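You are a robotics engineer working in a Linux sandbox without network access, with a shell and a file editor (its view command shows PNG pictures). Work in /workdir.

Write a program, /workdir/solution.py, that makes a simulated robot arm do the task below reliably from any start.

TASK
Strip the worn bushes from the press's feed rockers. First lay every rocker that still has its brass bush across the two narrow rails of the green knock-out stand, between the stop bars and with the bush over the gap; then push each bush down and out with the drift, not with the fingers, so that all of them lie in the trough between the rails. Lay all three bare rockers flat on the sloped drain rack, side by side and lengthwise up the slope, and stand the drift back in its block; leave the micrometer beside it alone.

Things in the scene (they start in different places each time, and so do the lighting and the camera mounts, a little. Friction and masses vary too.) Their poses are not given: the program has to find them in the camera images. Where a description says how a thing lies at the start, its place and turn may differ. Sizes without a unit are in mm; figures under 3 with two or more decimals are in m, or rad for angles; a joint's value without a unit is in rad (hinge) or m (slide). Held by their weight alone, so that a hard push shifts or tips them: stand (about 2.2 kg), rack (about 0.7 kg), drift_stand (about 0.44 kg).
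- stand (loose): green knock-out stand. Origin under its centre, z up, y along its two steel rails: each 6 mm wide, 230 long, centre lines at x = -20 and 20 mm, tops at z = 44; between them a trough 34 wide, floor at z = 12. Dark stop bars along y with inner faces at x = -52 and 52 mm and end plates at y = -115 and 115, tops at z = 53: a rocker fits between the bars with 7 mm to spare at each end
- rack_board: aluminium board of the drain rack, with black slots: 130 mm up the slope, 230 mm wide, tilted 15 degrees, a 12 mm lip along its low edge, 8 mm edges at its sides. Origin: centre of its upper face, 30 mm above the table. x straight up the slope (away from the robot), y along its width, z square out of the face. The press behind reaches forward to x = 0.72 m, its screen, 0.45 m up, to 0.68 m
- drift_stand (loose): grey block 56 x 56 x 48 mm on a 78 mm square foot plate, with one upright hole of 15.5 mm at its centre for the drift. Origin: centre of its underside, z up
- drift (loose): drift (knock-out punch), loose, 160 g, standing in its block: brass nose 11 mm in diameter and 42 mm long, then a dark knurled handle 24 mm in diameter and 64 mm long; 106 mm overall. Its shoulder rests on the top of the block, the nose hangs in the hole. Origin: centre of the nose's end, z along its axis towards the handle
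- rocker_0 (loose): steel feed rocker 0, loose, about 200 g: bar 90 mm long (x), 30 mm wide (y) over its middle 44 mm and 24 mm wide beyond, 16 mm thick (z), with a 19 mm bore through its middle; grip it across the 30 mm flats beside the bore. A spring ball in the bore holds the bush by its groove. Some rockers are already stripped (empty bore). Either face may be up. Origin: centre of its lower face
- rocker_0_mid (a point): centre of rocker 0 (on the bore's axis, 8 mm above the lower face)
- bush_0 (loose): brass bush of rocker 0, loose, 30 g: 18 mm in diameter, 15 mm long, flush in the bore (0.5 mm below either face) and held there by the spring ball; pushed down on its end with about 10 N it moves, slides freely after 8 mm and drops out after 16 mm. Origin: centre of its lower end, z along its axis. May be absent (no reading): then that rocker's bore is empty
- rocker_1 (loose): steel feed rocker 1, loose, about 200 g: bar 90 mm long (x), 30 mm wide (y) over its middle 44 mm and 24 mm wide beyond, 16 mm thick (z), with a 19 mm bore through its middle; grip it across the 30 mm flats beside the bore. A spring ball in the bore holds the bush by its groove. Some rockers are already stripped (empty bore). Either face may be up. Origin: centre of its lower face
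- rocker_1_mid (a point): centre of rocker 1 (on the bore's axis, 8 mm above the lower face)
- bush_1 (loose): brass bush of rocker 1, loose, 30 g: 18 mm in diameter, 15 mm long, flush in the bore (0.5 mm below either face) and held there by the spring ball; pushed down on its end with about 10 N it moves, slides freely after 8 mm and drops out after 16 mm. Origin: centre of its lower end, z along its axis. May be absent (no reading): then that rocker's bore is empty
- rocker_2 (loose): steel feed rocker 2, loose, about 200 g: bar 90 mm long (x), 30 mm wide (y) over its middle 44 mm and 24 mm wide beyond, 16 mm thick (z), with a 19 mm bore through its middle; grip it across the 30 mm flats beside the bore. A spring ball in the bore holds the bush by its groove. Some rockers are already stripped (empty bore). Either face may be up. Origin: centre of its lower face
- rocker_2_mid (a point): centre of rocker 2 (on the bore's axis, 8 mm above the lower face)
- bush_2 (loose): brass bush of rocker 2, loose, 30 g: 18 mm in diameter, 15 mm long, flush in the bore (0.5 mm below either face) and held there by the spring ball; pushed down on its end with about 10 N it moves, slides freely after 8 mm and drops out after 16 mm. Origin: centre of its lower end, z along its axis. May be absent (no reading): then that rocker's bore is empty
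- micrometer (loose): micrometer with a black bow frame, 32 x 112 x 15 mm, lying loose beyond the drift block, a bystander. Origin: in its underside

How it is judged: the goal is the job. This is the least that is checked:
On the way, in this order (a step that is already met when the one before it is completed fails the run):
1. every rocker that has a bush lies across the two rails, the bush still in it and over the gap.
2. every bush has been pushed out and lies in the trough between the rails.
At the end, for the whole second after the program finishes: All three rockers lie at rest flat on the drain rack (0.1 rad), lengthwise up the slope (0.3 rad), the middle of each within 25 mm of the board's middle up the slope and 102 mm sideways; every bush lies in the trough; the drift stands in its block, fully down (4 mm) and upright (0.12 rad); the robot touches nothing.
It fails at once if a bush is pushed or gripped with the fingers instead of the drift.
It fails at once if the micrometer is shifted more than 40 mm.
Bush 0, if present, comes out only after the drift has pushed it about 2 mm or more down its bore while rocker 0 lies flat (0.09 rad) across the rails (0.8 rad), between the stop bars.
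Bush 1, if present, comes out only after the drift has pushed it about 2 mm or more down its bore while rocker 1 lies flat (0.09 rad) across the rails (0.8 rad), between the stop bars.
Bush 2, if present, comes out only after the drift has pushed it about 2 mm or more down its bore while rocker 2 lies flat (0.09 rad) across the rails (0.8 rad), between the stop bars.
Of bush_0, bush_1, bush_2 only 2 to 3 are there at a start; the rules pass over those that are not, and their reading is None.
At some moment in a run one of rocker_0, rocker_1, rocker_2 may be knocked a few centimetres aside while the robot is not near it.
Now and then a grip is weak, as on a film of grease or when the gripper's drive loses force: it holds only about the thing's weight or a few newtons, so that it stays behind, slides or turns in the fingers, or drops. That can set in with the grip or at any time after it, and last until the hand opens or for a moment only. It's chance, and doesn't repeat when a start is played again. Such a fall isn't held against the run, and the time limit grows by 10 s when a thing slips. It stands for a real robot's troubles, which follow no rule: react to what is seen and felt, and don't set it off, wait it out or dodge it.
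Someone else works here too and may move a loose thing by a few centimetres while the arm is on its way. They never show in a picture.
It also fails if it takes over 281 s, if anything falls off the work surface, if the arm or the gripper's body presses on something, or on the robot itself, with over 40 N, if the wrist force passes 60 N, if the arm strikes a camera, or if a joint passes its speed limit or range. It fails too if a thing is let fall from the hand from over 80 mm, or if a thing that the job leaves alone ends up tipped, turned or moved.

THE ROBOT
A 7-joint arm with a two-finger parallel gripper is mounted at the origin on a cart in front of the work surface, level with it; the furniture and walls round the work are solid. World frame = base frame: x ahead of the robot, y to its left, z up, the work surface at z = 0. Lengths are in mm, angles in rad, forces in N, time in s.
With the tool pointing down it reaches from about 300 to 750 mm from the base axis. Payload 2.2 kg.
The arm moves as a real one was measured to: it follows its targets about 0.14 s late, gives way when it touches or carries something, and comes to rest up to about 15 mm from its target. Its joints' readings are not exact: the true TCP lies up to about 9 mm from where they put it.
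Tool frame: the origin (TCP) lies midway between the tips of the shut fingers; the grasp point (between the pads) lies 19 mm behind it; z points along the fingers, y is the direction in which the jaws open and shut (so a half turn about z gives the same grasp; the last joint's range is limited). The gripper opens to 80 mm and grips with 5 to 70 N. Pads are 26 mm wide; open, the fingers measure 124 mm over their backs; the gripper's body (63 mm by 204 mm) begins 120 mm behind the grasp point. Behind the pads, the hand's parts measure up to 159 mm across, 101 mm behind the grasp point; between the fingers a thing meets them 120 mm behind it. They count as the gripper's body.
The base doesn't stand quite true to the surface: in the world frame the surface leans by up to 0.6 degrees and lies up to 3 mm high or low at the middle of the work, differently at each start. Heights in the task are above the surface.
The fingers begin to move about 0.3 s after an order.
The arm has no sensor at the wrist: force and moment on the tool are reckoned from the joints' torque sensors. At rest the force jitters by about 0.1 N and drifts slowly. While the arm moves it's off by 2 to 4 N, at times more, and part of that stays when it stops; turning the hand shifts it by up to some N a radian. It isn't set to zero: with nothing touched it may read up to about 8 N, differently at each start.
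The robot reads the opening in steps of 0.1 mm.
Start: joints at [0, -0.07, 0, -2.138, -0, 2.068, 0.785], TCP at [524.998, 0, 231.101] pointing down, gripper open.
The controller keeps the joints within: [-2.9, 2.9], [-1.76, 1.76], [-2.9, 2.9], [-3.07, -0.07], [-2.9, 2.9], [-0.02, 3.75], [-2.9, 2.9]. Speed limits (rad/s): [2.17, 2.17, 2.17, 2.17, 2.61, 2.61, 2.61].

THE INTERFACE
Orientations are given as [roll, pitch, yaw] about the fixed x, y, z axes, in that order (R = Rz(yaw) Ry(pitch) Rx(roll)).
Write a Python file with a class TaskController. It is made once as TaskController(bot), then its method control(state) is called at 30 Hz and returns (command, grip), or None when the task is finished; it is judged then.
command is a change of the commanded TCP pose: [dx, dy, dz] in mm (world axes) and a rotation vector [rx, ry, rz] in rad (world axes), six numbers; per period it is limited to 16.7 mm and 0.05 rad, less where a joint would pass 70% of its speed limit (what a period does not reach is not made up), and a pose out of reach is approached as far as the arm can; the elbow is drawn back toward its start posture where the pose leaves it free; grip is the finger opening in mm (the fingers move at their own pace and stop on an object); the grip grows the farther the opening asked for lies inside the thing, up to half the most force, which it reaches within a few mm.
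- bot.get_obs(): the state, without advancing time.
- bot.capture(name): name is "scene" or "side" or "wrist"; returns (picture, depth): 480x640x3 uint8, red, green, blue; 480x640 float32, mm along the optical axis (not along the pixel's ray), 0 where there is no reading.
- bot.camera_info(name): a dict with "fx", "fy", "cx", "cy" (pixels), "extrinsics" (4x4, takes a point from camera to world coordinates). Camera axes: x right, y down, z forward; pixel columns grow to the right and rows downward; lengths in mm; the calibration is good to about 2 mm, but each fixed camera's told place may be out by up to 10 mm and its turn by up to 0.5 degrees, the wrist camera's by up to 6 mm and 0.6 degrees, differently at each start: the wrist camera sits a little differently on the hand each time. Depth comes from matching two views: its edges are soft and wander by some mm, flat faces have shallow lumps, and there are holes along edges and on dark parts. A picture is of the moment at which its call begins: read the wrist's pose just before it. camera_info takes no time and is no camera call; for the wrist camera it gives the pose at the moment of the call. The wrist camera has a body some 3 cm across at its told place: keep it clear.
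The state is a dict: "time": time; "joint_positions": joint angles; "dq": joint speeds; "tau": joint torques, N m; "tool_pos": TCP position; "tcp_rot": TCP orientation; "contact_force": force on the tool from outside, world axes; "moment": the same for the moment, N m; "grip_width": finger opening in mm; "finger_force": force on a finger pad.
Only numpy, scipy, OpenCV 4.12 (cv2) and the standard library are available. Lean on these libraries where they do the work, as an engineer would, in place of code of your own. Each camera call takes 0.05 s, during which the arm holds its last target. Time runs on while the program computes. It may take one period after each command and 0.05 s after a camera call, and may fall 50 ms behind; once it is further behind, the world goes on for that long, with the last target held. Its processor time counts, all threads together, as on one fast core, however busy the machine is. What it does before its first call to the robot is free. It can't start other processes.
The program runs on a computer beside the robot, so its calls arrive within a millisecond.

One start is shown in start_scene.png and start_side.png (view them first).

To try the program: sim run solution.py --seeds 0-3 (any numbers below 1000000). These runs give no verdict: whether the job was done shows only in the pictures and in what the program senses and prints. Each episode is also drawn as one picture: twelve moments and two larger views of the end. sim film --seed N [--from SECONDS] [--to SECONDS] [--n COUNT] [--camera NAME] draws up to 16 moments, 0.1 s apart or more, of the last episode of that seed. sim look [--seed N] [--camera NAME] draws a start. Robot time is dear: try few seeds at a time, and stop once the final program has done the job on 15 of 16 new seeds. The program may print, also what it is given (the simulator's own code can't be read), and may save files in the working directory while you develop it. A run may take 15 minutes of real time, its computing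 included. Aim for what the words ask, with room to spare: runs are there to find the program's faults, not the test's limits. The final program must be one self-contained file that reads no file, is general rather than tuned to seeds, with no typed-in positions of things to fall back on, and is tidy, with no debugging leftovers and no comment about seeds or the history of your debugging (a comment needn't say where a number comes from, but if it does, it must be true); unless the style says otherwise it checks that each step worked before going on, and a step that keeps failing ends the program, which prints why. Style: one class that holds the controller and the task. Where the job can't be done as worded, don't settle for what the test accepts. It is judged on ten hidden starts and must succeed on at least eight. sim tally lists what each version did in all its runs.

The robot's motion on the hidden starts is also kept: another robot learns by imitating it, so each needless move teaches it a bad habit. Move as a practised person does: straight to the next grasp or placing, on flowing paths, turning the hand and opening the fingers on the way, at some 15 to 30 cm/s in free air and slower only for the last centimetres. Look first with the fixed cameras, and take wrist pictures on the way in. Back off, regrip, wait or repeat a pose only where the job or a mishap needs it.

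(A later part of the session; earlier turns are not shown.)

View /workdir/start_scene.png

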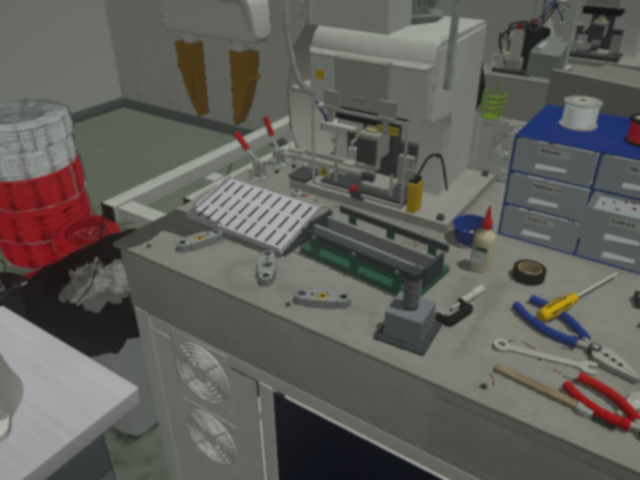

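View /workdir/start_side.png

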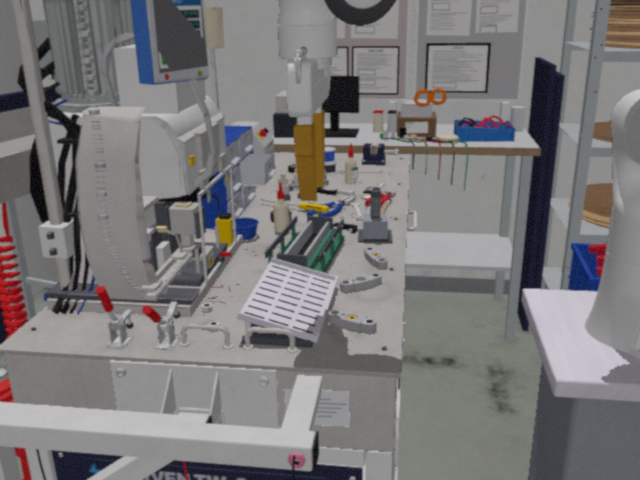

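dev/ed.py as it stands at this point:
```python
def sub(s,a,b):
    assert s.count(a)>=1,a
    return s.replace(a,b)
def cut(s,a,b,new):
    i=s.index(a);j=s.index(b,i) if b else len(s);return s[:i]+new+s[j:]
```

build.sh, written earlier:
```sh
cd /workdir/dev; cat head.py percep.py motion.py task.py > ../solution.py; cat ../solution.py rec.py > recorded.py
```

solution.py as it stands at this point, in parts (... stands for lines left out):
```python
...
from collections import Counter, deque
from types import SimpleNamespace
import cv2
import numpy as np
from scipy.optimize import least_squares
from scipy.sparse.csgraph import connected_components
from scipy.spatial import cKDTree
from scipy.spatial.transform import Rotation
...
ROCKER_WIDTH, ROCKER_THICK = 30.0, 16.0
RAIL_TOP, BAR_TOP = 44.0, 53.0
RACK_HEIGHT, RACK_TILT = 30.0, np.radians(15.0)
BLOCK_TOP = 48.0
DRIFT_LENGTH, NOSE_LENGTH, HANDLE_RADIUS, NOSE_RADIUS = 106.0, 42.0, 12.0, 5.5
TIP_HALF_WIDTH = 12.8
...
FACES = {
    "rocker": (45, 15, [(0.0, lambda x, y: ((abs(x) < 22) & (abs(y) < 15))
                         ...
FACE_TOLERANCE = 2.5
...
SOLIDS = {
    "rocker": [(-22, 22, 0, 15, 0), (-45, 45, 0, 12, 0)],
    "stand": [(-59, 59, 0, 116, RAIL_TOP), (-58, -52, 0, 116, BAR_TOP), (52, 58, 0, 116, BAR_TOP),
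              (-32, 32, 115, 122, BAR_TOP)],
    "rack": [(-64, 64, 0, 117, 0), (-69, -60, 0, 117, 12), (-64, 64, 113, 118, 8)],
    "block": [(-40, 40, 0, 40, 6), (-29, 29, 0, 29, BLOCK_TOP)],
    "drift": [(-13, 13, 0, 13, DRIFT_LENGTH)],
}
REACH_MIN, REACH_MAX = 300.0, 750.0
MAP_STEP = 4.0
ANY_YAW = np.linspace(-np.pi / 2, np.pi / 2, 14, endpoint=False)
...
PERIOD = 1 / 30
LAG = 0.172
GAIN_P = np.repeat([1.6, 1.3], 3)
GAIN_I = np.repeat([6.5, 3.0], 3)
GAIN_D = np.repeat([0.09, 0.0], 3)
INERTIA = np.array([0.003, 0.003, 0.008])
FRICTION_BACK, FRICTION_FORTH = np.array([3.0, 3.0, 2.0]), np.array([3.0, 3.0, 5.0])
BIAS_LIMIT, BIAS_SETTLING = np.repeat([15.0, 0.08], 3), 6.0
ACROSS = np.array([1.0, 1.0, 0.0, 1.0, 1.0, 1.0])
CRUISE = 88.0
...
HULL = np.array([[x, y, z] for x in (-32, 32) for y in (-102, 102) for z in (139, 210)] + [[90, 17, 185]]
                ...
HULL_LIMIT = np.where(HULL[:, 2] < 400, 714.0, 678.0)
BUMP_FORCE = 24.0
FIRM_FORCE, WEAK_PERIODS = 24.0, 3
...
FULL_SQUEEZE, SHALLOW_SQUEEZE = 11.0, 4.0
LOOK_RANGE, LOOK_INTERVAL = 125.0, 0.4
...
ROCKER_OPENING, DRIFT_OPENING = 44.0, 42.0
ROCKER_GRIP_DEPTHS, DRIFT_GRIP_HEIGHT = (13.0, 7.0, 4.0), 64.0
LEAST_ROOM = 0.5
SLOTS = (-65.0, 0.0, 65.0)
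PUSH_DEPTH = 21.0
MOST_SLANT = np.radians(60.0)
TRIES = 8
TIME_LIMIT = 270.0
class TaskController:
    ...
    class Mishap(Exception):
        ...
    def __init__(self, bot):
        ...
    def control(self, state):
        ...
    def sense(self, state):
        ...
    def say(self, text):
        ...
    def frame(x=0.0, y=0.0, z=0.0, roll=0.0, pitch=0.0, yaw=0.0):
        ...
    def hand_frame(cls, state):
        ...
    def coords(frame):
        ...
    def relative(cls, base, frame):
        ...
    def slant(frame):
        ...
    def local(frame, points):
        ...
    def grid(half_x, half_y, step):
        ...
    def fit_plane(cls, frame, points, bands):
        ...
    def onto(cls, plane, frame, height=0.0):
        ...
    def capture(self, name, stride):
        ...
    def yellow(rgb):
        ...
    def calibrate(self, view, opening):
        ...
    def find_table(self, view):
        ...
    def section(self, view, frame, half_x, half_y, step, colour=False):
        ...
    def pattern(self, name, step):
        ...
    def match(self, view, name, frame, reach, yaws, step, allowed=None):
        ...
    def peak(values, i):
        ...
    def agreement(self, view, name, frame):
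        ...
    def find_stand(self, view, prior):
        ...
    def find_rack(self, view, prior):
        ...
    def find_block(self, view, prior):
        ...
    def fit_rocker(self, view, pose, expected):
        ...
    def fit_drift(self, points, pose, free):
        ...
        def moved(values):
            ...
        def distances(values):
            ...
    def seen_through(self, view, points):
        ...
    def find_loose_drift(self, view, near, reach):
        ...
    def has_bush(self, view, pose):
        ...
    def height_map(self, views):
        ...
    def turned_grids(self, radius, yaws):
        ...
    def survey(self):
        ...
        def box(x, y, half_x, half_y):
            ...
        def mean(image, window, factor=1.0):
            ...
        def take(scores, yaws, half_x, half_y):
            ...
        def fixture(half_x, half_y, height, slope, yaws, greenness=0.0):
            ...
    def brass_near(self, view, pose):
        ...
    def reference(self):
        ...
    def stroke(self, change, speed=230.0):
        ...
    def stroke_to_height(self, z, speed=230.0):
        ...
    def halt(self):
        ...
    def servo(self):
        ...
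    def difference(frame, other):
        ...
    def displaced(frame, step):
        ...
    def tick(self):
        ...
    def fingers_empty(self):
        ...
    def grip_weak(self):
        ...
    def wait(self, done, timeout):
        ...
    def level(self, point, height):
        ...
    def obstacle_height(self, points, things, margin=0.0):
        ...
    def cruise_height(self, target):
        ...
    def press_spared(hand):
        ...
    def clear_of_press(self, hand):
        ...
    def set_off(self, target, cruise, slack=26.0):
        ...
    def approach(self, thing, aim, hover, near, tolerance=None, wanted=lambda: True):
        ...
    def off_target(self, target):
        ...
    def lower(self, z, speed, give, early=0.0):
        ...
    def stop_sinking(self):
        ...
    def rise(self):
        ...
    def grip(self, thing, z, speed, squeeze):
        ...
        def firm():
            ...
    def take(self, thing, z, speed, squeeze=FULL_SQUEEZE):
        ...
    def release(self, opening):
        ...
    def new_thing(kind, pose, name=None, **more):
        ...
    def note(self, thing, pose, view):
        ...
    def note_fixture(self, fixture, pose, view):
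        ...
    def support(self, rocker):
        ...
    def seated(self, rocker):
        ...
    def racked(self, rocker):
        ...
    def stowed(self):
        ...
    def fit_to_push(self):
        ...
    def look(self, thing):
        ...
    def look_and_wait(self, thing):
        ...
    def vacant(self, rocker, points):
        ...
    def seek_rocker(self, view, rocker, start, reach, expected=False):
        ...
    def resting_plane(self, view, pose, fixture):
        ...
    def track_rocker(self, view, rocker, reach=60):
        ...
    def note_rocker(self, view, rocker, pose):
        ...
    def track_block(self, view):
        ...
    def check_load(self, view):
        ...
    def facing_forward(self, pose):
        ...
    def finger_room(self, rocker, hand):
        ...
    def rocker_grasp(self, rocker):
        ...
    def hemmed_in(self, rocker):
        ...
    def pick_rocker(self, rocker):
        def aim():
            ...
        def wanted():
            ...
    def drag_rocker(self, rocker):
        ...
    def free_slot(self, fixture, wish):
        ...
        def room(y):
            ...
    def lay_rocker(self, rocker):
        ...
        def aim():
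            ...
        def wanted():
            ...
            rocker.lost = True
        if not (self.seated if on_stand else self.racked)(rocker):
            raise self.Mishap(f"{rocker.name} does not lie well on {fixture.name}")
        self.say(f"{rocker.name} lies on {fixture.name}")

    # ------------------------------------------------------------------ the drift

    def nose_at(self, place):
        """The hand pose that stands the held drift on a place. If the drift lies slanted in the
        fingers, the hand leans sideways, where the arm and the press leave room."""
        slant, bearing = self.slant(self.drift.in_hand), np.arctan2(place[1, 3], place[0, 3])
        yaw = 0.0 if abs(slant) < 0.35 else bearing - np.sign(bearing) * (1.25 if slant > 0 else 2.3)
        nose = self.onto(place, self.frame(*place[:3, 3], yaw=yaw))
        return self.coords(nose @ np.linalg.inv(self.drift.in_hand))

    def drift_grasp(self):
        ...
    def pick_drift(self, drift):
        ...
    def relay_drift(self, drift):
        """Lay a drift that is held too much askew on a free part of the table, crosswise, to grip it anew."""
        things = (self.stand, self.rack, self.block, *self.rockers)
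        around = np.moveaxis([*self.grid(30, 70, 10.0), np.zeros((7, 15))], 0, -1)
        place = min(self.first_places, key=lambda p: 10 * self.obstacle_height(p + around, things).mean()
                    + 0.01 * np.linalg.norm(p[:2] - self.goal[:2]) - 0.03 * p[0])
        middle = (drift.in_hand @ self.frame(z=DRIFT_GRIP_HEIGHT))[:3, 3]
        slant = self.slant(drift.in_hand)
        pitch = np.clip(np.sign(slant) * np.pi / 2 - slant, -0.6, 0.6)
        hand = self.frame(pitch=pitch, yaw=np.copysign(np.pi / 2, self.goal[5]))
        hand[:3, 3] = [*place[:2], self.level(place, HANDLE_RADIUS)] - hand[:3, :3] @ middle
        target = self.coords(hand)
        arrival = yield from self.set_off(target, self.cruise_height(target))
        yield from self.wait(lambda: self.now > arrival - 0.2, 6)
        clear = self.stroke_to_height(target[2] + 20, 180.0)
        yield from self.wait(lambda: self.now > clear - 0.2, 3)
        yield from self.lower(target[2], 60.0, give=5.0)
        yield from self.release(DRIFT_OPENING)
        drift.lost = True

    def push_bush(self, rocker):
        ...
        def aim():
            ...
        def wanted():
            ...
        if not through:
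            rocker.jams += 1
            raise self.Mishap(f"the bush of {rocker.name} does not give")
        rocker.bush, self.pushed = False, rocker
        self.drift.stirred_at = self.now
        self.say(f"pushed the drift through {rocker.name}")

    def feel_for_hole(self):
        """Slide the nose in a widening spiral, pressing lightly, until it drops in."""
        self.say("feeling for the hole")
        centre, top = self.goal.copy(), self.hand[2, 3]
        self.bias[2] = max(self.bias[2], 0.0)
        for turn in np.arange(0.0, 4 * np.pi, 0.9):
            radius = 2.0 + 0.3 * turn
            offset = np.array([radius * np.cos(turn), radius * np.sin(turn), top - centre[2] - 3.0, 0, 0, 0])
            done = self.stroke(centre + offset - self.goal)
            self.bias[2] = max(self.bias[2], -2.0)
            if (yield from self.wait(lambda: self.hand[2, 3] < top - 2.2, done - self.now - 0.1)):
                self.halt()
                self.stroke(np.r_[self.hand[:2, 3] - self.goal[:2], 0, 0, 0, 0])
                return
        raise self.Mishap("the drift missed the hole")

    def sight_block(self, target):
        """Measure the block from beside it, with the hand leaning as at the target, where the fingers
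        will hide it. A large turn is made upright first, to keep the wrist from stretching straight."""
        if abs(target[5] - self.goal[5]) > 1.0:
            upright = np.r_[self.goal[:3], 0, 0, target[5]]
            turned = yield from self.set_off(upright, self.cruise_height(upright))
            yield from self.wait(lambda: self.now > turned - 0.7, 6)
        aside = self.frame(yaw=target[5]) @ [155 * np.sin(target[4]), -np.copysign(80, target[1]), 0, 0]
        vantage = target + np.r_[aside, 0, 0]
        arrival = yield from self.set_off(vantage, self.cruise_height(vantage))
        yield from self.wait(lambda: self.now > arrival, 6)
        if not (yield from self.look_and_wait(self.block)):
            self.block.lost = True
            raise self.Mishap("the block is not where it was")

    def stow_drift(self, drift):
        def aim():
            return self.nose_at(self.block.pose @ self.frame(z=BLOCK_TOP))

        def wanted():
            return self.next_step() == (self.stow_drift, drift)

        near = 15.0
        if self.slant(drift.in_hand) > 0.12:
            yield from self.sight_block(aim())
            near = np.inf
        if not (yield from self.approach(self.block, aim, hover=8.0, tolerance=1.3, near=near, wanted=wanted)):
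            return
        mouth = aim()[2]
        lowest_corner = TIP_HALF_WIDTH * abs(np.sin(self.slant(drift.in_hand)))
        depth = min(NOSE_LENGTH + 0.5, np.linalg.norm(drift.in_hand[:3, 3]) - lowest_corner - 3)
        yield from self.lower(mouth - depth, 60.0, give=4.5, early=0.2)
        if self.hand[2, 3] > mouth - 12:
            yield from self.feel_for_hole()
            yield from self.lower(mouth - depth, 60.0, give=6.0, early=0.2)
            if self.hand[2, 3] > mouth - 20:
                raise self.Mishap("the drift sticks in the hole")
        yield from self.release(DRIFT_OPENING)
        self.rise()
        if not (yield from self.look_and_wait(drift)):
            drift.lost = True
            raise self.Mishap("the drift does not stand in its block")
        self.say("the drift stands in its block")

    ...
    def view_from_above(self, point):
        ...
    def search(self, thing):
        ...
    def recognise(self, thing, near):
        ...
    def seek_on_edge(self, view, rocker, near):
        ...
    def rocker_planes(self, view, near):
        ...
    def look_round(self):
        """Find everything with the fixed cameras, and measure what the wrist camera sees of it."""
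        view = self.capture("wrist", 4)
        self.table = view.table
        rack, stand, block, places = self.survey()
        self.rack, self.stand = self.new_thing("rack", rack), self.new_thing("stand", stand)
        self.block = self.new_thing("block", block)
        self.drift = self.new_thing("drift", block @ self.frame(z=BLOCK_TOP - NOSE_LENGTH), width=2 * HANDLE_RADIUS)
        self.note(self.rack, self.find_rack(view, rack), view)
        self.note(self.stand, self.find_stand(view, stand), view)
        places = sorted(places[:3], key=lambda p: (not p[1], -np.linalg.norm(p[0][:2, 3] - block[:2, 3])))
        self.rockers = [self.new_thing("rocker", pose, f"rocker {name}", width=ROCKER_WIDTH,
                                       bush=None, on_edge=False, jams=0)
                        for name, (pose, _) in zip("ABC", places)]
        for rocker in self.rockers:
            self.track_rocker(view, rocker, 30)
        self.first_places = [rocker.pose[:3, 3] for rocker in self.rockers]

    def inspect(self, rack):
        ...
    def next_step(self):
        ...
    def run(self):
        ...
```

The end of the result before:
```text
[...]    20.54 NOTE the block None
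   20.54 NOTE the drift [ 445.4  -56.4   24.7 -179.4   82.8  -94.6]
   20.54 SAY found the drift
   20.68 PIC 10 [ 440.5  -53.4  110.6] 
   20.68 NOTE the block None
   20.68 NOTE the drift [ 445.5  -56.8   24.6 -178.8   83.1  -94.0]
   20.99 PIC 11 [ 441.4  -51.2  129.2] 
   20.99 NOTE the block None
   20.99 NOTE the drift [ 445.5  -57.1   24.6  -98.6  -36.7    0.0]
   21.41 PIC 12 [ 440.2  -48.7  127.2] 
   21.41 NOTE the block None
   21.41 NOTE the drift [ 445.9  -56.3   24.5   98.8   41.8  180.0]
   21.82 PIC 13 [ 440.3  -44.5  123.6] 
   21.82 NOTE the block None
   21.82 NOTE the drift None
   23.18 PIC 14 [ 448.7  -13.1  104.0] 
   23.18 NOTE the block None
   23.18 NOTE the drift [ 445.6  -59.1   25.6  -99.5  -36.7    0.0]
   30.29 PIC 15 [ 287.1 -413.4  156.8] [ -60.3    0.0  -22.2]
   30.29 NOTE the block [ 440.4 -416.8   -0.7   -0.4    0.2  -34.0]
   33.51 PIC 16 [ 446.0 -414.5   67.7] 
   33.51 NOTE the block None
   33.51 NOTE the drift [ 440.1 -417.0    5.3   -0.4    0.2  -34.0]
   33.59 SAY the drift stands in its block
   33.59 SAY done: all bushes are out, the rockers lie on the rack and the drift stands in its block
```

```bash
cd /workdir/dev; cat > e17.py <<'EOF'
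from ed import *
t=open('task.py').read()
t=cut(t,"    def feel_for_hole(self):","    def sight_block","")
t=sub(t,"""    def stow_drift(self, drift):
        def aim():
            return self.nose_at(self.block.pose @ self.frame(z=BLOCK_TOP))
""",'''    def stow_drift(self, drift):
        """Stand the drift in its block. After repeated misses, points round the measured hole are tried."""
        def aim():
            aside = self.frame(yaw=2.4 * drift.misses) @ self.frame(x=2.8 if drift.misses > 1 else 0.0)
            return self.nose_at(self.block.pose @ aside @ self.frame(z=BLOCK_TOP))
''')
t=cut(t,"            yield from self.feel_for_hole()","        yield from self.release(DRIFT_OPENING)\n        self.rise()","""            drift.misses += 1
            raise self.Mishap("the drift missed the hole")
        drift.misses = 0
""")
t=sub(t,"""        self.drift = self.new_thing("drift", block @ self.frame(z=BLOCK_TOP - NOSE_LENGTH), width=2 * HANDLE_RADIUS)
""","""        self.drift = self.new_thing("drift", block @ self.frame(z=BLOCK_TOP - NOSE_LENGTH),
                                    width=2 * HANDLE_RADIUS, misses=0)
""")
open('task.py','w').write(t)
EOF
python3 e17.py; sh build.sh; python3 -m pyflakes ../solution.py; awk 'length>120' ../solution.py; grep -n -A32 "def stow_drift" ../solution.py; grep -n -A12 "def nose_at" ../solution.py; nproc; cd ..; time sim run solution.py --seeds 100-103
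```

```text
1174:    def stow_drift(self, drift):
1175-        """Stand the drift in its block. After repeated misses, points round the measured hole are tried."""
1176-        def aim():
1177-            aside = self.frame(yaw=2.4 * drift.misses) @ self.frame(x=2.8 if drift.misses > 1 else 0.0)
1178-            return self.nose_at(self.block.pose @ aside @ self.frame(z=BLOCK_TOP))
1179-
1180-        def wanted():
1181-            return self.next_step() == (self.stow_drift, drift)
1182-
1183-        near = 15.0
1184-        if self.slant(drift.in_hand) > 0.12:
1185-            yield from self.sight_block(aim())
1186-            near = np.inf
1187-        if not (yield from self.approach(self.block, aim, hover=8.0, tolerance=1.3, near=near, wanted=wanted)):
1188-            return
1189-        mouth = aim()[2]
1190-        lowest_corner = TIP_HALF_WIDTH * abs(np.sin(self.slant(drift.in_hand)))
1191-        depth = min(NOSE_LENGTH + 0.5, np.linalg.norm(drift.in_hand[:3, 3]) - lowest_corner - 3)
1192-        yield from self.lower(mouth - depth, 60.0, give=4.5, early=0.2)
1193-        if self.hand[2, 3] > mouth - 12:
1194-            drift.misses += 1
1195-            raise self.Mishap("the drift missed the hole")
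1196-        drift.misses = 0
1197-        yield from self.release(DRIFT_OPENING)
1198-        self.rise()
1199-        if not (yield from self.look_and_wait(drift)):
1200-            drift.lost = True
1201-            raise self.Mishap("the drift does not stand in its block")
1202-        self.say("the drift stands in its block")
1203-
1204-    # ------------------------------------------------------------------ searching
1205-
1206-    def view_from_above(self, point):
1090:    def nose_at(self, place):
1091-        """The hand pose that stands the held drift on a place. If the drift lies slanted in the
1092-        fingers, the hand leans sideways, where the arm and the press leave room."""
1093-        slant, bearing = self.slant(self.drift.in_hand), np.arctan2(place[1, 3], place[0, 3])
1094-        yaw = 0.0 if abs(slant) < 0.35 else bearing - np.sign(bearing) * (1.25 if slant > 0 else 2.3)
1095-        nose = self.onto(place, self.frame(*place[:3, 3], yaw=yaw))
1096-        return self.coords(nose @ np.linalg.inv(self.drift.in_hand))
1097-
1098-    def drift_grasp(self):
1099-        """The hand pose for the drift's handle: along it if it stands, or else leaning over its end
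1100-        so that it can be stood up, or, where there is no room for that, straight from above."""
1101-        pose = self.drift.pose
1102-        middle, axis = pose[:3, 3] + DRIFT_GRIP_HEIGHT * pose[:3, 2], pose[:3, 2]
4
seed 100: ran (57.57 s, 0.17 s of it while the program computed)
  peaks (forces smoothed over 0.04 s; joint_speed as a share of its limit): {'wrist_N': 5.72, 'joint_speed': 0.42}; upsets: ['rocker_2 knocked at 11.8 s']
  printed:
       5.3 s  rocker A lies on the stand
      10.6 s  rocker B lies on the stand
      17.0 s  rocker C lies on the stand
      25.4 s  pushed the drift through rocker C
      27.8 s  pushed the drift through rocker B
      29.9 s  pushed the drift through rocker A
      34.5 s  the drift stands in its block
      38.5 s  weak grip on rocker B
      42.3 s  rocker B lies on the rack
      48.0 s  rocker A lies on the rack
      54.8 s  rocker C lies on the rack
      56.3 s  done: all bushes are out, the rockers lie on the rack and the drift stands in its block
seed 101: ran (52.41 s, 0.16 s of it while the program computed)
  peaks (forces smoothed over 0.04 s; joint_speed as a share of its limit): {'wrist_N': 4.44, 'joint_speed': 0.47}
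  printed:
       5.8 s  rocker A lies on the stand
      11.4 s  rocker B lies on the stand
      16.9 s  rocker C lies on the stand
      22.9 s  pushed the drift through rocker C
      25.2 s  pushed the drift through rocker B
      27.4 s  pushed the drift through rocker A
      31.1 s  the drift stands in its block
      37.1 s  rocker C lies on the rack
      42.8 s  rocker A lies on the rack
      49.6 s  rocker B lies on the rack
      51.1 s  done: all bushes are out, the rockers lie on the rack and the drift stands in its block
seed 102: ran (56.69 s, 0.24 s of it while the program computed)
  peaks (forces smoothed over 0.04 s; joint_speed as a share of its limit): {'wrist_N': 4.66, 'joint_speed': 0.45}; upsets: ['stand was moved 26 mm at 3.8 s', 'rocker_1 knocked at 48.5 s']
  printed:
       5.9 s  rocker A lies on the stand
      11.7 s  rocker B lies on the stand
      15.9 s  drew rocker C clear
      16.5 s  found rocker C
      21.7 s  rocker C lies on the stand
      27.1 s  pushed the drift through rocker C
      29.5 s  pushed the drift through rocker B
      31.6 s  pushed the drift through rocker A
      35.3 s  the drift stands in its block
      40.9 s  rocker C lies on the rack
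      46.8 s  rocker A lies on the rack
      53.9 s  rocker B lies on the rack
      55.4 s  done: all bushes are out, the rockers lie on the rack and the drift stands in its block
seed 103: ran (57.85 s, 0.12 s of it while the program computed)
  peaks (forces smoothed over 0.04 s; joint_speed as a share of its limit): {'wrist_N': 4.31, 'joint_speed': 0.49}; upsets: ['stand was moved 18 mm at 0.8 s', 'rocker_1 knocked at 23.4 s']
  printed:
       5.9 s  rocker A lies on the stand
      12.4 s  rocker B lies on the stand
      18.9 s  rocker C lies on the stand
      26.8 s  pushed the drift through rocker C
      29.1 s  pushed the drift through rocker B
      31.3 s  pushed the drift through rocker A
      36.2 s  the drift stands in its block
      42.3 s  rocker C lies on the rack
      48.0 s  rocker B lies on the rack
      55.0 s  rocker A lies on the rack
      56.5 s  done: all bushes are out, the rockers lie on the rack and the drift stands in its block
seed 100 drawn, picture: /workdir/pics/film_35_100.png
seed 101 drawn, picture: /workdir/pics/film_35_101.png
seed 102 drawn, picture: /workdir/pics/film_35_102.png
seed 103 drawn, picture: /workdir/pics/film_35_103.png
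4 run

real	8m3.534s
user	0m0.065s
sys	0m0.030s
```

View /workdir/pics/film_35_102.png

```bash
cd /workdir; sim film --seed 102 --from 11.5 --to 19 --n 12 --camera wrist; sim tally | tail -5
```

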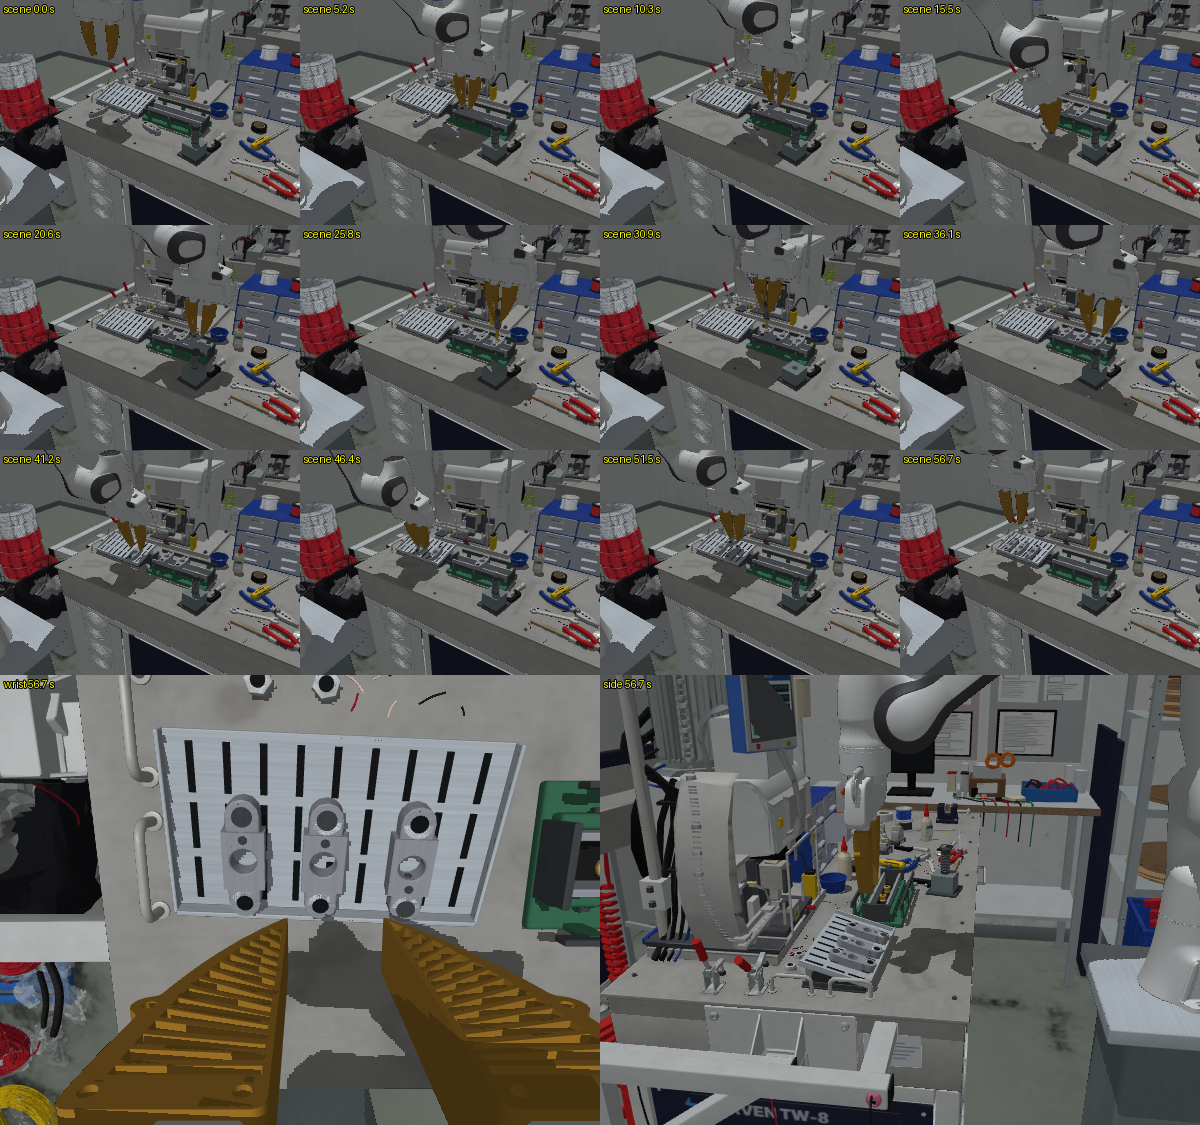

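```text
picture: /workdir/pics/part_4_102.png
version 11, dev/recorded.py: 2 runs, on seeds 6-7; peak wrist force 5 N, highest fall 49 mm, largest shift of a thing to be left alone 0 mm
version 12, dev/recorded.py: 2 runs, on seeds 6-7; peak wrist force 7 N, highest fall 46 mm, largest shift of a thing to be left alone 0 mm
version 13, dev/recorded.py: 1 runs, on seeds 6; peak wrist force 6 N, highest fall 1 mm, largest shift of a thing to be left alone 0 mm
version 14, dev/recorded.py: 1 runs, on seeds 8; peak wrist force 17 N, highest fall 13 mm, largest shift of a thing to be left alone 0 mm
version 15, solution.py as it stands: 4 runs, on seeds 100-103; peak wrist force 6 N, highest fall 14 mm, largest shift of a thing to be left alone 0 mm
```

View /workdir/pics/part_4_102.png

```bash
cd /workdir; cat > dev/ends.py <<'EOF'
import sys,glob,cv2,numpy as np,os
rows=[]
for s in sys.argv[1:]:
    f=max(glob.glob(f'/workdir/pics/film_*_{s}.png'),key=os.path.getmtime);im=cv2.imread(f)
    r=np.hstack([im[675:],cv2.resize(im[450:675,900:],(600,450),interpolation=cv2.INTER_CUBIC)]);cv2.putText(r,s,(5,45),0,1,(0,255,255),2);rows.append(r)
cv2.imwrite('/workdir/data/ends.png',np.vstack(rows))
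EOF
python3 dev/ends.py 100 101 103
```

View /workdir/data/ends.png

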